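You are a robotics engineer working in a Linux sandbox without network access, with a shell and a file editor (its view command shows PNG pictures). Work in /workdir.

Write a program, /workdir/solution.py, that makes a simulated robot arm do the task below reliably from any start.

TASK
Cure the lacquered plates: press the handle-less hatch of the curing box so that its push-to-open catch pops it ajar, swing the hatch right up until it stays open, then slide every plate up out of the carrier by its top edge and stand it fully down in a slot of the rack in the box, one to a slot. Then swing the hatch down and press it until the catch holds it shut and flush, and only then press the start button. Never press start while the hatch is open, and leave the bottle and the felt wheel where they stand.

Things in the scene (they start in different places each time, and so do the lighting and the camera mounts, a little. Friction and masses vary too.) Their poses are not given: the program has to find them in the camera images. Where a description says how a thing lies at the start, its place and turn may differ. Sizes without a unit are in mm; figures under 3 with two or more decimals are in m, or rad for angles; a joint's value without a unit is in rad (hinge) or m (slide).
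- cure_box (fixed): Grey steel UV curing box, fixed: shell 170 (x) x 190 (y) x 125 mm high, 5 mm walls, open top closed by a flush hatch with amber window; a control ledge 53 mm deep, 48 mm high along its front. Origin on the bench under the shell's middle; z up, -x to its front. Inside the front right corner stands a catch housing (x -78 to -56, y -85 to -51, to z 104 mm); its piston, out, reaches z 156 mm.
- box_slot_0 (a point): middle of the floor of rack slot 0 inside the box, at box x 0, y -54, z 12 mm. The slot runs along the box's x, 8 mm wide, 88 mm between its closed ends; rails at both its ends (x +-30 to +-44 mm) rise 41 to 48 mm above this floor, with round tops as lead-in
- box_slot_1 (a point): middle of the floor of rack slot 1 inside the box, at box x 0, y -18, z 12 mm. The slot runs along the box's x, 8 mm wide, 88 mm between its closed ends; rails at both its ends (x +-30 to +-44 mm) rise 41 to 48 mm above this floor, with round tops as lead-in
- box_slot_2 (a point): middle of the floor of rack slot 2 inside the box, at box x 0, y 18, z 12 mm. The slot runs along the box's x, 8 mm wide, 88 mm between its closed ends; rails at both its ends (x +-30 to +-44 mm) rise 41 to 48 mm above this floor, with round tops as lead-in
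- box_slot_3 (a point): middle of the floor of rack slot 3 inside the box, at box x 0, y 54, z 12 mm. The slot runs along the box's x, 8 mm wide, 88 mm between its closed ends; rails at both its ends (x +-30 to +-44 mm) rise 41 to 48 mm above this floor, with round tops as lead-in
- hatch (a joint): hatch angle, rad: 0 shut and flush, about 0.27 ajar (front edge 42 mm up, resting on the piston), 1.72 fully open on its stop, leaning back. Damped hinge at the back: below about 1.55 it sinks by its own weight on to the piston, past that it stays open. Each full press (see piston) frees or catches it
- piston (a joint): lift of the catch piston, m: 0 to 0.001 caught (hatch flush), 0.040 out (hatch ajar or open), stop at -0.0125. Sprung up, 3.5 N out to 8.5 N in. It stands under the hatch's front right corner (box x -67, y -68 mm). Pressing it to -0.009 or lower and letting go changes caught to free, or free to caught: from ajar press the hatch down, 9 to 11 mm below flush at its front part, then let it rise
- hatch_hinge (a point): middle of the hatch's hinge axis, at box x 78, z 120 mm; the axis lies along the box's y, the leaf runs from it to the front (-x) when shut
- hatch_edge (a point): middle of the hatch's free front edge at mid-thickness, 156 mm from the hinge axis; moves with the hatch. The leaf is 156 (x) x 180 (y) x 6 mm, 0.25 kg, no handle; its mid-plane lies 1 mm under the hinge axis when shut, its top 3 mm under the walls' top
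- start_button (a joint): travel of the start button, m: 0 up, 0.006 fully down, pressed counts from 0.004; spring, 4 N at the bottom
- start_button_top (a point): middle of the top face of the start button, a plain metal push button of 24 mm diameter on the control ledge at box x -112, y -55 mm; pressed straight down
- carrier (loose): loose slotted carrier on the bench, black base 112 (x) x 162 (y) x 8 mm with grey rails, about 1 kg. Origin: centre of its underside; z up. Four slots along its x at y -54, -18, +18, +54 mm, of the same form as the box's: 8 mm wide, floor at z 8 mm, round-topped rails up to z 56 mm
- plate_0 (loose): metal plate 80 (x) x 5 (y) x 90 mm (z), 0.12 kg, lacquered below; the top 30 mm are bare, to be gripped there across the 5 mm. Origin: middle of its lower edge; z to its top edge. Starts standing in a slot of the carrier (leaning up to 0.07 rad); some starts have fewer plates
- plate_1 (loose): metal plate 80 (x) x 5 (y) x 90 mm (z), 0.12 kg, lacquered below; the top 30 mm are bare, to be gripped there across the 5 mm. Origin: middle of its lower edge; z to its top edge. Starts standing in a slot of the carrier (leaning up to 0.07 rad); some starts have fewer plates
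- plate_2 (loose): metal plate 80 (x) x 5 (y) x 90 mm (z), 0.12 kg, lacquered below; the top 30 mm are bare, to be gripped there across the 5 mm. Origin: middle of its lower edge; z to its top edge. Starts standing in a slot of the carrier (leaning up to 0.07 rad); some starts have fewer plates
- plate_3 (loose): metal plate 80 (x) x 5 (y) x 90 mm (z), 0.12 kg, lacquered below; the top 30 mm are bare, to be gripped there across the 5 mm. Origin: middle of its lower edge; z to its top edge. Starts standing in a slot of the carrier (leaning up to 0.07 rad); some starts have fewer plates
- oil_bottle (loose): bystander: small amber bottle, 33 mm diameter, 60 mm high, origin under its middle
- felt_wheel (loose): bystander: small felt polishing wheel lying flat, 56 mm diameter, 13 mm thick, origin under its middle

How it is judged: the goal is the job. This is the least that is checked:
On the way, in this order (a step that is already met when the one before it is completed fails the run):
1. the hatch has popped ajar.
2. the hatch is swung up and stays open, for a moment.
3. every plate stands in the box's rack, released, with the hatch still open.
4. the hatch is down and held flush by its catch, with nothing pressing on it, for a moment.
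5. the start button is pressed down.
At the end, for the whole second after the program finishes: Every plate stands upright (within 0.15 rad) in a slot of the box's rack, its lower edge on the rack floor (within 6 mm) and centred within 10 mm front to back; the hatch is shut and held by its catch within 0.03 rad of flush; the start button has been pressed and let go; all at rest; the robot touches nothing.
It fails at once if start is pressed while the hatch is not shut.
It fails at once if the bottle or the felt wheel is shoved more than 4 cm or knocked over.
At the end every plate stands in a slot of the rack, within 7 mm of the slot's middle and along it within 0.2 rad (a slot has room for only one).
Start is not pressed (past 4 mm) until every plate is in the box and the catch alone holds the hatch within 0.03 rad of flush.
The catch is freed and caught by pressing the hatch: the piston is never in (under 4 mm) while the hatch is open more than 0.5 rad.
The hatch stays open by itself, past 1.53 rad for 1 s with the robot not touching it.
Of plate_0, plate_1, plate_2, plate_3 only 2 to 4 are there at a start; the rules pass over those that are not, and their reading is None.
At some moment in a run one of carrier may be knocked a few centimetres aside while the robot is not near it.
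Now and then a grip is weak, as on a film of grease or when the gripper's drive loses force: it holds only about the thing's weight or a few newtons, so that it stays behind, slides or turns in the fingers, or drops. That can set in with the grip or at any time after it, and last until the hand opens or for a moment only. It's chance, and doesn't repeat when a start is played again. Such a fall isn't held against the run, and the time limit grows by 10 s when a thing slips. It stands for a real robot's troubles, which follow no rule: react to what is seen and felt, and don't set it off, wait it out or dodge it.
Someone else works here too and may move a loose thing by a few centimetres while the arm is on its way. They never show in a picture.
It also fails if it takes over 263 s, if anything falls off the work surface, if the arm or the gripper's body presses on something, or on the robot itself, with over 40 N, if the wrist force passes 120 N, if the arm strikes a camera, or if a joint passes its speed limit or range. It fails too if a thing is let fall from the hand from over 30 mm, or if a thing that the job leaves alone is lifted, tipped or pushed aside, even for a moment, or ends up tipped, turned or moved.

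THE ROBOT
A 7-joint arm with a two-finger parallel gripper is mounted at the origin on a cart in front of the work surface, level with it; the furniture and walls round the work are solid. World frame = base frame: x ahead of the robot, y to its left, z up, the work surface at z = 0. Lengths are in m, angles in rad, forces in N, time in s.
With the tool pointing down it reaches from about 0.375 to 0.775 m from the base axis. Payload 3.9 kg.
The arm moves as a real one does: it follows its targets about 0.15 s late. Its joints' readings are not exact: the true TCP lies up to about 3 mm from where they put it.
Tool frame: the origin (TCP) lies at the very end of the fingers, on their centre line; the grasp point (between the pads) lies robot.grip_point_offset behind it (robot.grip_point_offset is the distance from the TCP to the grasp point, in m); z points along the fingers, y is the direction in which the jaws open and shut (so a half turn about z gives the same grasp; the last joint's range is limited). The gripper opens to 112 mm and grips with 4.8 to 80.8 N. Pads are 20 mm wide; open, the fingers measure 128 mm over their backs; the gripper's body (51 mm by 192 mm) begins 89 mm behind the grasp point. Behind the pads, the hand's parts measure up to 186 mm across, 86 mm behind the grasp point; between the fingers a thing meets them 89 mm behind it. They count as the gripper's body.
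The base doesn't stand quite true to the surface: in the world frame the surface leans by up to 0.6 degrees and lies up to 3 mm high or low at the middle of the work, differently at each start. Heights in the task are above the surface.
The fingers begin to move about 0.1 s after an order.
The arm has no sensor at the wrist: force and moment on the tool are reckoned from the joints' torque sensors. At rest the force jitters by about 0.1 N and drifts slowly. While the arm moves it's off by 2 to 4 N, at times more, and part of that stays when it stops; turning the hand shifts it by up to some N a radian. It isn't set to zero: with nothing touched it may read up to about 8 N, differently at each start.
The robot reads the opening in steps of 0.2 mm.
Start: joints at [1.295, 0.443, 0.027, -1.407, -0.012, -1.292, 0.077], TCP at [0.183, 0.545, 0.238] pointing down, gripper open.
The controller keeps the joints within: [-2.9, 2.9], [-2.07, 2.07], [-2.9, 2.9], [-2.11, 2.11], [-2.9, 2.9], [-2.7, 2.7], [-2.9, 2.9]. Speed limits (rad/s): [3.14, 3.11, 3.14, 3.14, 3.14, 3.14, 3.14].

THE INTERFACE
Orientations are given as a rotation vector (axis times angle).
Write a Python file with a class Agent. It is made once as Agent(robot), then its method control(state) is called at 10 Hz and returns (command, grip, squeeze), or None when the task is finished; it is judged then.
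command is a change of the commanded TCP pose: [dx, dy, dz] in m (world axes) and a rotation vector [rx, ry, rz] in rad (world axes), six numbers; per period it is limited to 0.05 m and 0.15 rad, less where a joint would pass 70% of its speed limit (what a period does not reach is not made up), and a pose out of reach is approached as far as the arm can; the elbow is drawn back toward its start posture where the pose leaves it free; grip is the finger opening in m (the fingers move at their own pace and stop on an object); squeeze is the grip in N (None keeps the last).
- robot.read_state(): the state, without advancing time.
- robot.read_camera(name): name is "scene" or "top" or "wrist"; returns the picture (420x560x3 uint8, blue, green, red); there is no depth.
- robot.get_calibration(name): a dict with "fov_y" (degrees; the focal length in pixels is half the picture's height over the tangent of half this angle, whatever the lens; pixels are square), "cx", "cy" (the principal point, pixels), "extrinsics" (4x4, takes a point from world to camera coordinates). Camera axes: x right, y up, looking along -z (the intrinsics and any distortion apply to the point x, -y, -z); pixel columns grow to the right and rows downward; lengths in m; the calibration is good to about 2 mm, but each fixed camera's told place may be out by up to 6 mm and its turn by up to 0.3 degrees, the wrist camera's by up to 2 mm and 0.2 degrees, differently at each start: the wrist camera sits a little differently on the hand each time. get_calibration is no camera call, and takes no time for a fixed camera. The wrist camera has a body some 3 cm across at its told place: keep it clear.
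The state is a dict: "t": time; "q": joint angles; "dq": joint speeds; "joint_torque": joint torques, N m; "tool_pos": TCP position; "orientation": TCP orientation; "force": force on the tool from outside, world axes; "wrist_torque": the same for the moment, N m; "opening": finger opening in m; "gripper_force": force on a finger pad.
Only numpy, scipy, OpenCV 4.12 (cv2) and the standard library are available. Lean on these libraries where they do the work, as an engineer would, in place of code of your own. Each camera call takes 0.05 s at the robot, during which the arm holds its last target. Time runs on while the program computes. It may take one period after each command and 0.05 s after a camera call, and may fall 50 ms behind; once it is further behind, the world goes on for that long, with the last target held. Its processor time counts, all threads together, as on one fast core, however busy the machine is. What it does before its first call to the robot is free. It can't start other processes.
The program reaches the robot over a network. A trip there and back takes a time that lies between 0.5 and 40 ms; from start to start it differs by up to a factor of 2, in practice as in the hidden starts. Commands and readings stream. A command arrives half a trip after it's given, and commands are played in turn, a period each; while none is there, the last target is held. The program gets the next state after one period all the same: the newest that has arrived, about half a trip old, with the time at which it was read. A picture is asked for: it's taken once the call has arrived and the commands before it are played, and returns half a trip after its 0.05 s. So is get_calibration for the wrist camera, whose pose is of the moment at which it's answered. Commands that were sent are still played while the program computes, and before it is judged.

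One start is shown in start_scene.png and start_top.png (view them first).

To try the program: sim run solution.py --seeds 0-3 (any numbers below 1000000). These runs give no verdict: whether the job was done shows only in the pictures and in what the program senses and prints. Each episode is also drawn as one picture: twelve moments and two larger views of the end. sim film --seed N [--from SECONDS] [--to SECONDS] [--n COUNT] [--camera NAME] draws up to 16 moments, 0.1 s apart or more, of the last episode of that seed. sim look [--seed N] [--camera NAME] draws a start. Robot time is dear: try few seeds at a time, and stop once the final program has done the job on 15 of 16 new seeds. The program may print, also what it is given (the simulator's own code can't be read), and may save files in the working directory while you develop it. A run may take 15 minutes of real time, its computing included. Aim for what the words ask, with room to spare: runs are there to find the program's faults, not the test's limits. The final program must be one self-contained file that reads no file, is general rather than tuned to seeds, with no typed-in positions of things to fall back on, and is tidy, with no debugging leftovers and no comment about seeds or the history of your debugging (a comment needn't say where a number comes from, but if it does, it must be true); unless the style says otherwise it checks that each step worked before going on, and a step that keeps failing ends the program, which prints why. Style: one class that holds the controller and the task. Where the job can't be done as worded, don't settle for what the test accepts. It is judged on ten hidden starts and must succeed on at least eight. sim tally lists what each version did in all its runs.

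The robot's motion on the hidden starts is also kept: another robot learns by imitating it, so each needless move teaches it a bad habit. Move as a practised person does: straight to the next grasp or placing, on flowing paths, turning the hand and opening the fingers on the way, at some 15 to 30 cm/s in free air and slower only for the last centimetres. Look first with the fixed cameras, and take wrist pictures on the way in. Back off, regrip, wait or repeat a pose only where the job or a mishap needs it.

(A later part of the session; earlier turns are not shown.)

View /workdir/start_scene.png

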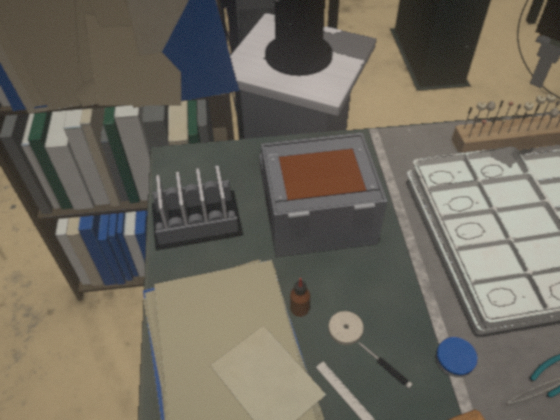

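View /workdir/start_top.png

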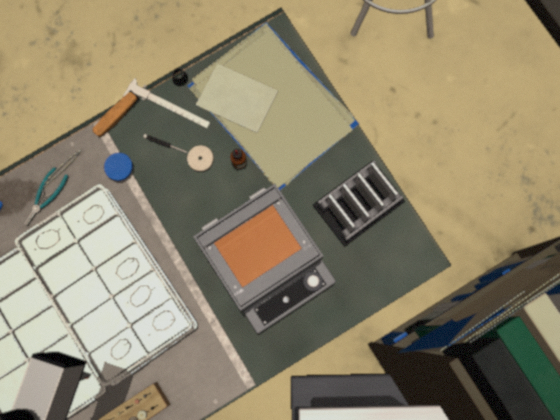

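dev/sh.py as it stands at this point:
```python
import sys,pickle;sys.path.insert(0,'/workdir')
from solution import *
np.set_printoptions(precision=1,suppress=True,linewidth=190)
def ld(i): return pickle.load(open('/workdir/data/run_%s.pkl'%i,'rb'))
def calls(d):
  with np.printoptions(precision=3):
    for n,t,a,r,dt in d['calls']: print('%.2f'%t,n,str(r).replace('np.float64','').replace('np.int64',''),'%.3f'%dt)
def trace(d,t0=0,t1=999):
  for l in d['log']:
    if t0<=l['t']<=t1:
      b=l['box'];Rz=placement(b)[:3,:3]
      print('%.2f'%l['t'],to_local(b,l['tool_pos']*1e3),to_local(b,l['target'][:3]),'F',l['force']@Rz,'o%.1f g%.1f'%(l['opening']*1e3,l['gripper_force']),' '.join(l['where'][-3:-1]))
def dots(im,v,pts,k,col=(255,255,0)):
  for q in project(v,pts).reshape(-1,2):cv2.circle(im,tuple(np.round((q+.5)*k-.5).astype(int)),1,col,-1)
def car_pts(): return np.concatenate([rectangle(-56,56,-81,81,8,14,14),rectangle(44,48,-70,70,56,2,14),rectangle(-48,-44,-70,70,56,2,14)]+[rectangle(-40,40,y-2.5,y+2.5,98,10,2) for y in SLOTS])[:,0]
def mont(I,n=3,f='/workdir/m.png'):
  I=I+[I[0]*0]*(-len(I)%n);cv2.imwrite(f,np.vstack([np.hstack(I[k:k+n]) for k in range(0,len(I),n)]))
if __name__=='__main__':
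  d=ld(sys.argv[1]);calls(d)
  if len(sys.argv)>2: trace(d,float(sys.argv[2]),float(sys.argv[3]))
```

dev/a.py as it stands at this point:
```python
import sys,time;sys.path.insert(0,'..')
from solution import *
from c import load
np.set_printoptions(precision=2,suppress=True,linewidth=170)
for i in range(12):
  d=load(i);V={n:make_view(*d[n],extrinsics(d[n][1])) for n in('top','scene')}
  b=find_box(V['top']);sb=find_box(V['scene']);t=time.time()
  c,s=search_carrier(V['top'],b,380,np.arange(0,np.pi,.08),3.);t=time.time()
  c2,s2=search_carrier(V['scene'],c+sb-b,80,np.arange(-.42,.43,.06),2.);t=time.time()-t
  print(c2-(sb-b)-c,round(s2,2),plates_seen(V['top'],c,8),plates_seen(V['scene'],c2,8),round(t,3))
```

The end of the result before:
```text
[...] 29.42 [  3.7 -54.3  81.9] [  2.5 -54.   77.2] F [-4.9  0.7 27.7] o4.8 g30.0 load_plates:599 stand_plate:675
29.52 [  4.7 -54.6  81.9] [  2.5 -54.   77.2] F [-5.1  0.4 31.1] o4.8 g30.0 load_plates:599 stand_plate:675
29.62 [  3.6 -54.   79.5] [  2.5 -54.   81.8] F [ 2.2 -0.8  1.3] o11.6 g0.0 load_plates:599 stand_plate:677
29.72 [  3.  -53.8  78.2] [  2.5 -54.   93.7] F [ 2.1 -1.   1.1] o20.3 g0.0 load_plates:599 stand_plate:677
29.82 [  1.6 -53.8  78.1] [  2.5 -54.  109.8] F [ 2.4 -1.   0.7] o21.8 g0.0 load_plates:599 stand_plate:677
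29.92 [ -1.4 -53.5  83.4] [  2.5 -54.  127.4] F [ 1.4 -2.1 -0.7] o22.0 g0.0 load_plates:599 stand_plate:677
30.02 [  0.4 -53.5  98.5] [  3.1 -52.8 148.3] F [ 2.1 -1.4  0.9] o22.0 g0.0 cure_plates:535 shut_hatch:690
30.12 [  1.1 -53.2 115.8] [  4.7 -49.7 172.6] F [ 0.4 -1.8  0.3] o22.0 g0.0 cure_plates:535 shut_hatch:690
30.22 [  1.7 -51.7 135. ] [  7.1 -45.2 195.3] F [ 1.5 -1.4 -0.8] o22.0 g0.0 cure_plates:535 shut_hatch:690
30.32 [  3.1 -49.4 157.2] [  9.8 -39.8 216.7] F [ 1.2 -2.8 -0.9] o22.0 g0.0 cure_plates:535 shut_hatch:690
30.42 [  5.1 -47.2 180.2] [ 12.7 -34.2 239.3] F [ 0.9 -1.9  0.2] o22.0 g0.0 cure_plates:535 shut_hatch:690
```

```bash
cd /workdir/dev; cat > a.py <<'E'
from sh import *
u=pickle._Unpickler(open('../data/run_51550.pkl','rb'))
try:u.load()
except Exception as e:print(e)
m=list(u.memo.values())
log=[x for x in m if isinstance(x,dict) and 'where' in x]
views=[x for x in m if isinstance(x,tuple) and len(x)==4 and isinstance(x[0],str) and x[0] in('scene','top','wrist')]
d=dict(log=log,views=views[:8],calls=[]);pickle.dump(d,open('../data/run_51550b.pkl','wb'))
trace(d,2.5,8.2);print(log[30]['box'])
print([(round(l['t'],1),np.round(np.linalg.norm(l['force']))) for l in log if np.linalg.norm(l['force'])>15])
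V=[View(*v[2]) for v in views if v[0]=='scene'];sb=find_box(V[0]);print([hatch_angle(v,sb) for v in V[:8]])
mont([cv2.resize(v.image[40:260,260:540],None,fx=2.4,fy=2.4) for v in V[:3]]+[cv2.resize(np.dstack([np.clip((redness(v,0)-1)*300,0,255).astype(np.uint8)]*3)[40:260,260:540],None,fx=2.4,fy=2.4) for v in V[:3]])
E
python3 a.py
```

View /workdir/m.png

```text

2.51 [-52.9  43.7 145.2] [-59.   44.8 128.3] F [-0.9 -1.  -4.9] o0.4 g0.0 open_hatch:550 press_hatch:575
2.61 [-55.5  44.4 137.3] [-60.   45.  123.9] F [-1.4 -1.2 -3.8] o0.4 g0.0 open_hatch:550 press_hatch:575
2.71 [-57.8  45.1 131.5] [-60.  45. 120.] F [-1.3 -1.8 -2. ] o0.4 g0.0 open_hatch:550 press_hatch:575
2.81 [-59.1  45.7 126.9] [-60.   45.  116.1] F [-0.4 -1.4 -2.5] o0.4 g0.0 open_hatch:550 press_hatch:575
2.91 [-59.5  46.  123.1] [-60.   45.  113.2] F [-2.3 -2.   3.8] o0.4 g4.1 open_hatch:550 press_hatch:575
3.01 [-59.5  46.  119.6] [-60.   45.  110.8] F [-2.7 -1.5  4.9] o0.4 g4.6 press_hatch:575 creep:469
3.11 [-59.4  46.1 116.4] [-60.   45.  109.6] F [-2.3 -2.5  5.8] o0.4 g4.7 press_hatch:575 creep:469
3.21 [-59.2  46.1 113.8] [-60.   45.  108.4] F [-2.  -2.3  6.3] o0.4 g4.8 press_hatch:575 creep:469
3.31 [-59.1  46.1 112. ] [-60.   45.  107.2] F [-2.1 -2.5  9.6] o0.4 g6.4 press_hatch:575 creep:469
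3.41 [-59.   46.1 111.5] [-60.   45.  112.6] F [-5.  -1.8 23.7] o0.4 g13.3 cure_plates:533 open_hatch:552
3.51 [-59.   46.1 111.2] [-60.   45.  126.1] F [-8.  -1.9 31.4] o0.4 g17.2 cure_plates:533 open_hatch:552
3.61 [-59.1  46.  111.4] [-60.   45.  143.6] F [-1.  -0.7 20.3] o0.4 g11.4 cure_plates:533 open_hatch:552
3.71 [-60.3  45.8 116.5] [-60.1  46.3 161.1] F [ 1.9 -1.1 -0.8] o0.4 g1.6 cure_plates:533 open_hatch:554
3.81 [-62.4  44.8 129.2] [-60.3  50.  174.6] F [-1.4  0.8 -2.1] o0.4 g0.4 cure_plates:533 open_hatch:554
3.91 [-62.3  43.5 145.2] [-60.6  55.5 180. ] F [-1.  -1.6 -2.8] o0.4 g0.0 cure_plates:533 open_hatch:554
4.01 [-62.1  47.  159.3] [-61.   62.4 180. ] F [-0.7 -2.1 -2.9] o0.4 g0.0 cure_plates:533 open_hatch:554
4.11 [-62.1  51.5 170.7] [-61.5  70.2 180. ] F [-0.9 -2.4 -1.3] o0.4 g0.0 cure_plates:533 open_hatch:554
4.21 [-62.7  57.4 175.6] [-62.   78.5 180. ] F [-1.7 -0.2 -1.8] o0.4 g0.0 cure_plates:533 open_hatch:554
4.31 [-63.6  64.6 176.1] [-62.5  86.8 180. ] F [-0.3 -1.6 -2.8] o0.4 g0.0 open_hatch:562 swing_hatch_up:584
4.47 [-64.5  77.2 174.4] [-63.   94.6 180. ] F [-0.2 -0.9 -3. ] o0.4 g0.0 open_hatch:562 swing_hatch_up:584
4.58 [-64.2  81.3 176.4] [-63.5 101.5 177.5] F [-0.6 -0.6 -1.1] o0.4 g0.0 open_hatch:562 swing_hatch_up:586
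4.67 [-64.2  88.4 175.9] [-64.1 107.  171. ] F [-1.1 -1.3 -2.1] o0.4 g0.0 open_hatch:562 swing_hatch_up:586
4.78 [-64.5  95.8 173.1] [-64.7 110.7 162.2] F [ 0.1 -1.  -3.4] o0.4 g0.0 open_hatch:562 swing_hatch_up:586
4.88 [-65.1 102.1 167.7] [-65.2 112.  152.5] F [-0.6 -0.7 -2.4] o0.4 g0.0 open_hatch:562 swing_hatch_up:586
4.97 [-65.8 106.7 159.8] [-65.6 112.  143.7] F [-1.2  0.4 -3.1] o0.4 g0.0 open_hatch:562 swing_hatch_up:586
5.08 [-66.5 108.9 150.7] [-65.9 112.  137.2] F [-0.8  0.1 -2.9] o0.4 g0.0 open_hatch:562 swing_hatch_up:586
5.17 [-66.6 109.7 143.7] [-66.  109.7 134.7] F [-1.  -0.7 -2.5] o0.4 g0.0 open_hatch:562 swing_hatch_up:588
5.28 [-66.9 110.1 139.7] [-66.  104.  134.7] F [-1.6  0.  -2.6] o0.4 g0.0 open_hatch:562 swing_hatch_up:588
5.38 [-66.2 109.8 137.9] [-66.   96.5 134.7] F [-2.4  0.9 -2.1] o0.4 g0.0 open_hatch:562 swing_hatch_up:588
5.47 [-64.9 107.2 136. ] [-66.   89.  134.7] F [-1.5  0.6 -2.1] o0.4 g0.0 open_hatch:562 swing_hatch_up:588
5.58 [-66.  101.  133.7] [-66.   83.3 134.7] F [-1.5  0.9 -2.6] o0.4 g0.0 open_hatch:562 swing_hatch_up:588
5.67 [-66.8  94.9 132.9] [-65.5  81.  136.8] F [-1.3 -0.  -2.5] o0.4 g0.0 open_hatch:562 swing_hatch_up:590
5.78 [-66.7  92.8 132.8] [-63.7  81.  142.8] F [-10.6  27.9   4.5] o0.4 g14.4 open_hatch:562 swing_hatch_up:590
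5.88 [-66.7  92.7 132.9] [-60.4  81.  151.9] F [-13.8  31.9  -1.2] o0.4 g14.8 open_hatch:562 swing_hatch_up:590
5.97 [-65.7  91.4 135.3] [-55.3  81.  163.4] F [-4.6 -0.1 -2.1] o0.4 g0.0 open_hatch:562 swing_hatch_up:590
6.08 [-62.2  84.1 145.4] [-47.9  81.  176.1] F [-1.5  5.6 -5.1] o0.4 g1.9 open_hatch:562 swing_hatch_up:590
6.17 [-58.8  82.5 155.8] [-38.   81.  189.3] F [-3.4  3.8 -4.7] o0.4 g1.7 open_hatch:562 swing_hatch_up:590
6.28 [-51.9  81.8 169.4] [-25.9  81.  201.9] F [-4.2  0.4 -4.8] o0.4 g1.3 open_hatch:562 swing_hatch_up:590
6.38 [-42.3  81.2 183.2] [-11.8  81.  213.1] F [-4.6  1.7 -3.7] o0.4 g1.1 open_hatch:562 swing_hatch_up:590
6.47 [-31.1  80.9 196.2] [  3.5  81.  222.2] F [-5.5  1.2 -4.3] o0.4 g1.0 open_hatch:562 swing_hatch_up:590
6.58 [-18.1  80.9 208.9] [ 19.3  81.  229. ] F [-3.8  0.3 -3.8] o0.4 g0.9 open_hatch:562 swing_hatch_up:590
6.67 [ -2.9  80.9 221.6] [ 34.8  81.  233.4] F [-1.8 -0.3 -4.6] o0.4 g0.7 open_hatch:562 swing_hatch_up:590
6.78 [ 12.7  80.3 231.1] [ 48.9  81.  235.8] F [-1.7  0.4 -3.8] o0.4 g0.7 open_hatch:562 swing_hatch_up:590
6.88 [ 28.1  79.  238.1] [ 60.9  81.  236.5] F [-1.4  1.4 -2.6] o0.4 g0.6 open_hatch:562 swing_hatch_up:590
6.97 [ 42.6  77.9 242.6] [ 70.2  81.  236.3] F [-2.1  0.5 -2.5] o0.4 g0.4 open_hatch:562 swing_hatch_up:590
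7.08 [ 55.4  77.6 244.6] [ 76.1  81.  235.9] F [-2.6 -0.2 -3.6] o0.4 g0.3 open_hatch:562 swing_hatch_up:590
7.17 [ 65.8  77.4 245.2] [ 78.2  81.  235.7] F [-2.3  1.2 -1.6] o0.4 g0.3 open_hatch:562 swing_hatch_up:590
7.28 [ 73.2  77.3 244.7] [ 73.1  80.2 236. ] F [-2.3  0.  -1.7] o0.4 g0.1 open_hatch:562 swing_hatch_up:592
7.38 [ 76.6  78.3 241.7] [ 60.5  78.1 236.8] F [-0.3  1.4 -3.1] o0.4 g0.0 open_hatch:562 swing_hatch_up:592
7.47 [ 75.3  77.6 240.1] [ 44.1  75.5 237.8] F [-0.3  1.4 -2.3] o0.4 g0.0 open_hatch:562 swing_hatch_up:592
7.58 [ 66.5  75.8 234.7] [ 25.5  76.9 239.2] F [-0.3 -0.2 -3.3] o0.4 g0.0 cure_plates:533 open_hatch:566
7.73 [ 48.7  74.4 236.8] [  7.3  85.1 241. ] F [-0.1 -0.1 -2.9] o0.4 g0.0 cure_plates:533 open_hatch:566
7.83 [ 35.  75. 238.] [ -5.   97.5 242.5] F [-0.2 -1.3 -2.5] o0.4 g0.0 cure_plates:533 open_hatch:566
7.93 [ 19.1  80.4 240.1] [-12.2 110.7 243.7] F [-1.8 -1.9 -1.9] o0.4 g0.0 cure_plates:533 open_hatch:566
8.03 [  6.   91.6 241.1] [-20.2 120.2 241. ] F [-0.7 -0.3 -3.4] o0.4 g0.0 cure_plates:533 open_hatch:568
8.13 [ -5.8 103.4 244.8] [-28.7 122.4 232.1] F [-1.6  0.4 -1.5] o0.4 g0.0 cure_plates:533 open_hatch:568
[462.  269.9  -2.    0.4]
[(3.4, np.float64(24.0)), (3.5, np.float64(32.0)), (3.6, np.float64(20.0)), (5.8, np.float64(30.0)), (5.9, np.float64(35.0)), (14.8, np.float64(24.0)), (14.9, np.float64(52.0)), (15.0, np.float64(54.0)), (15.1, np.float64(30.0)), (24.0, np.float64(23.0)), (24.1, np.float64(52.0)), (24.2, np.float64(53.0)), (24.3, np.float64(29.0))]
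[np.float64(-0.02), np.float64(0.26), np.float64(1.52), np.float64(1.54), np.float64(1.54), np.float64(1.54), np.float64(1.54), np.float64(1.54)]
```

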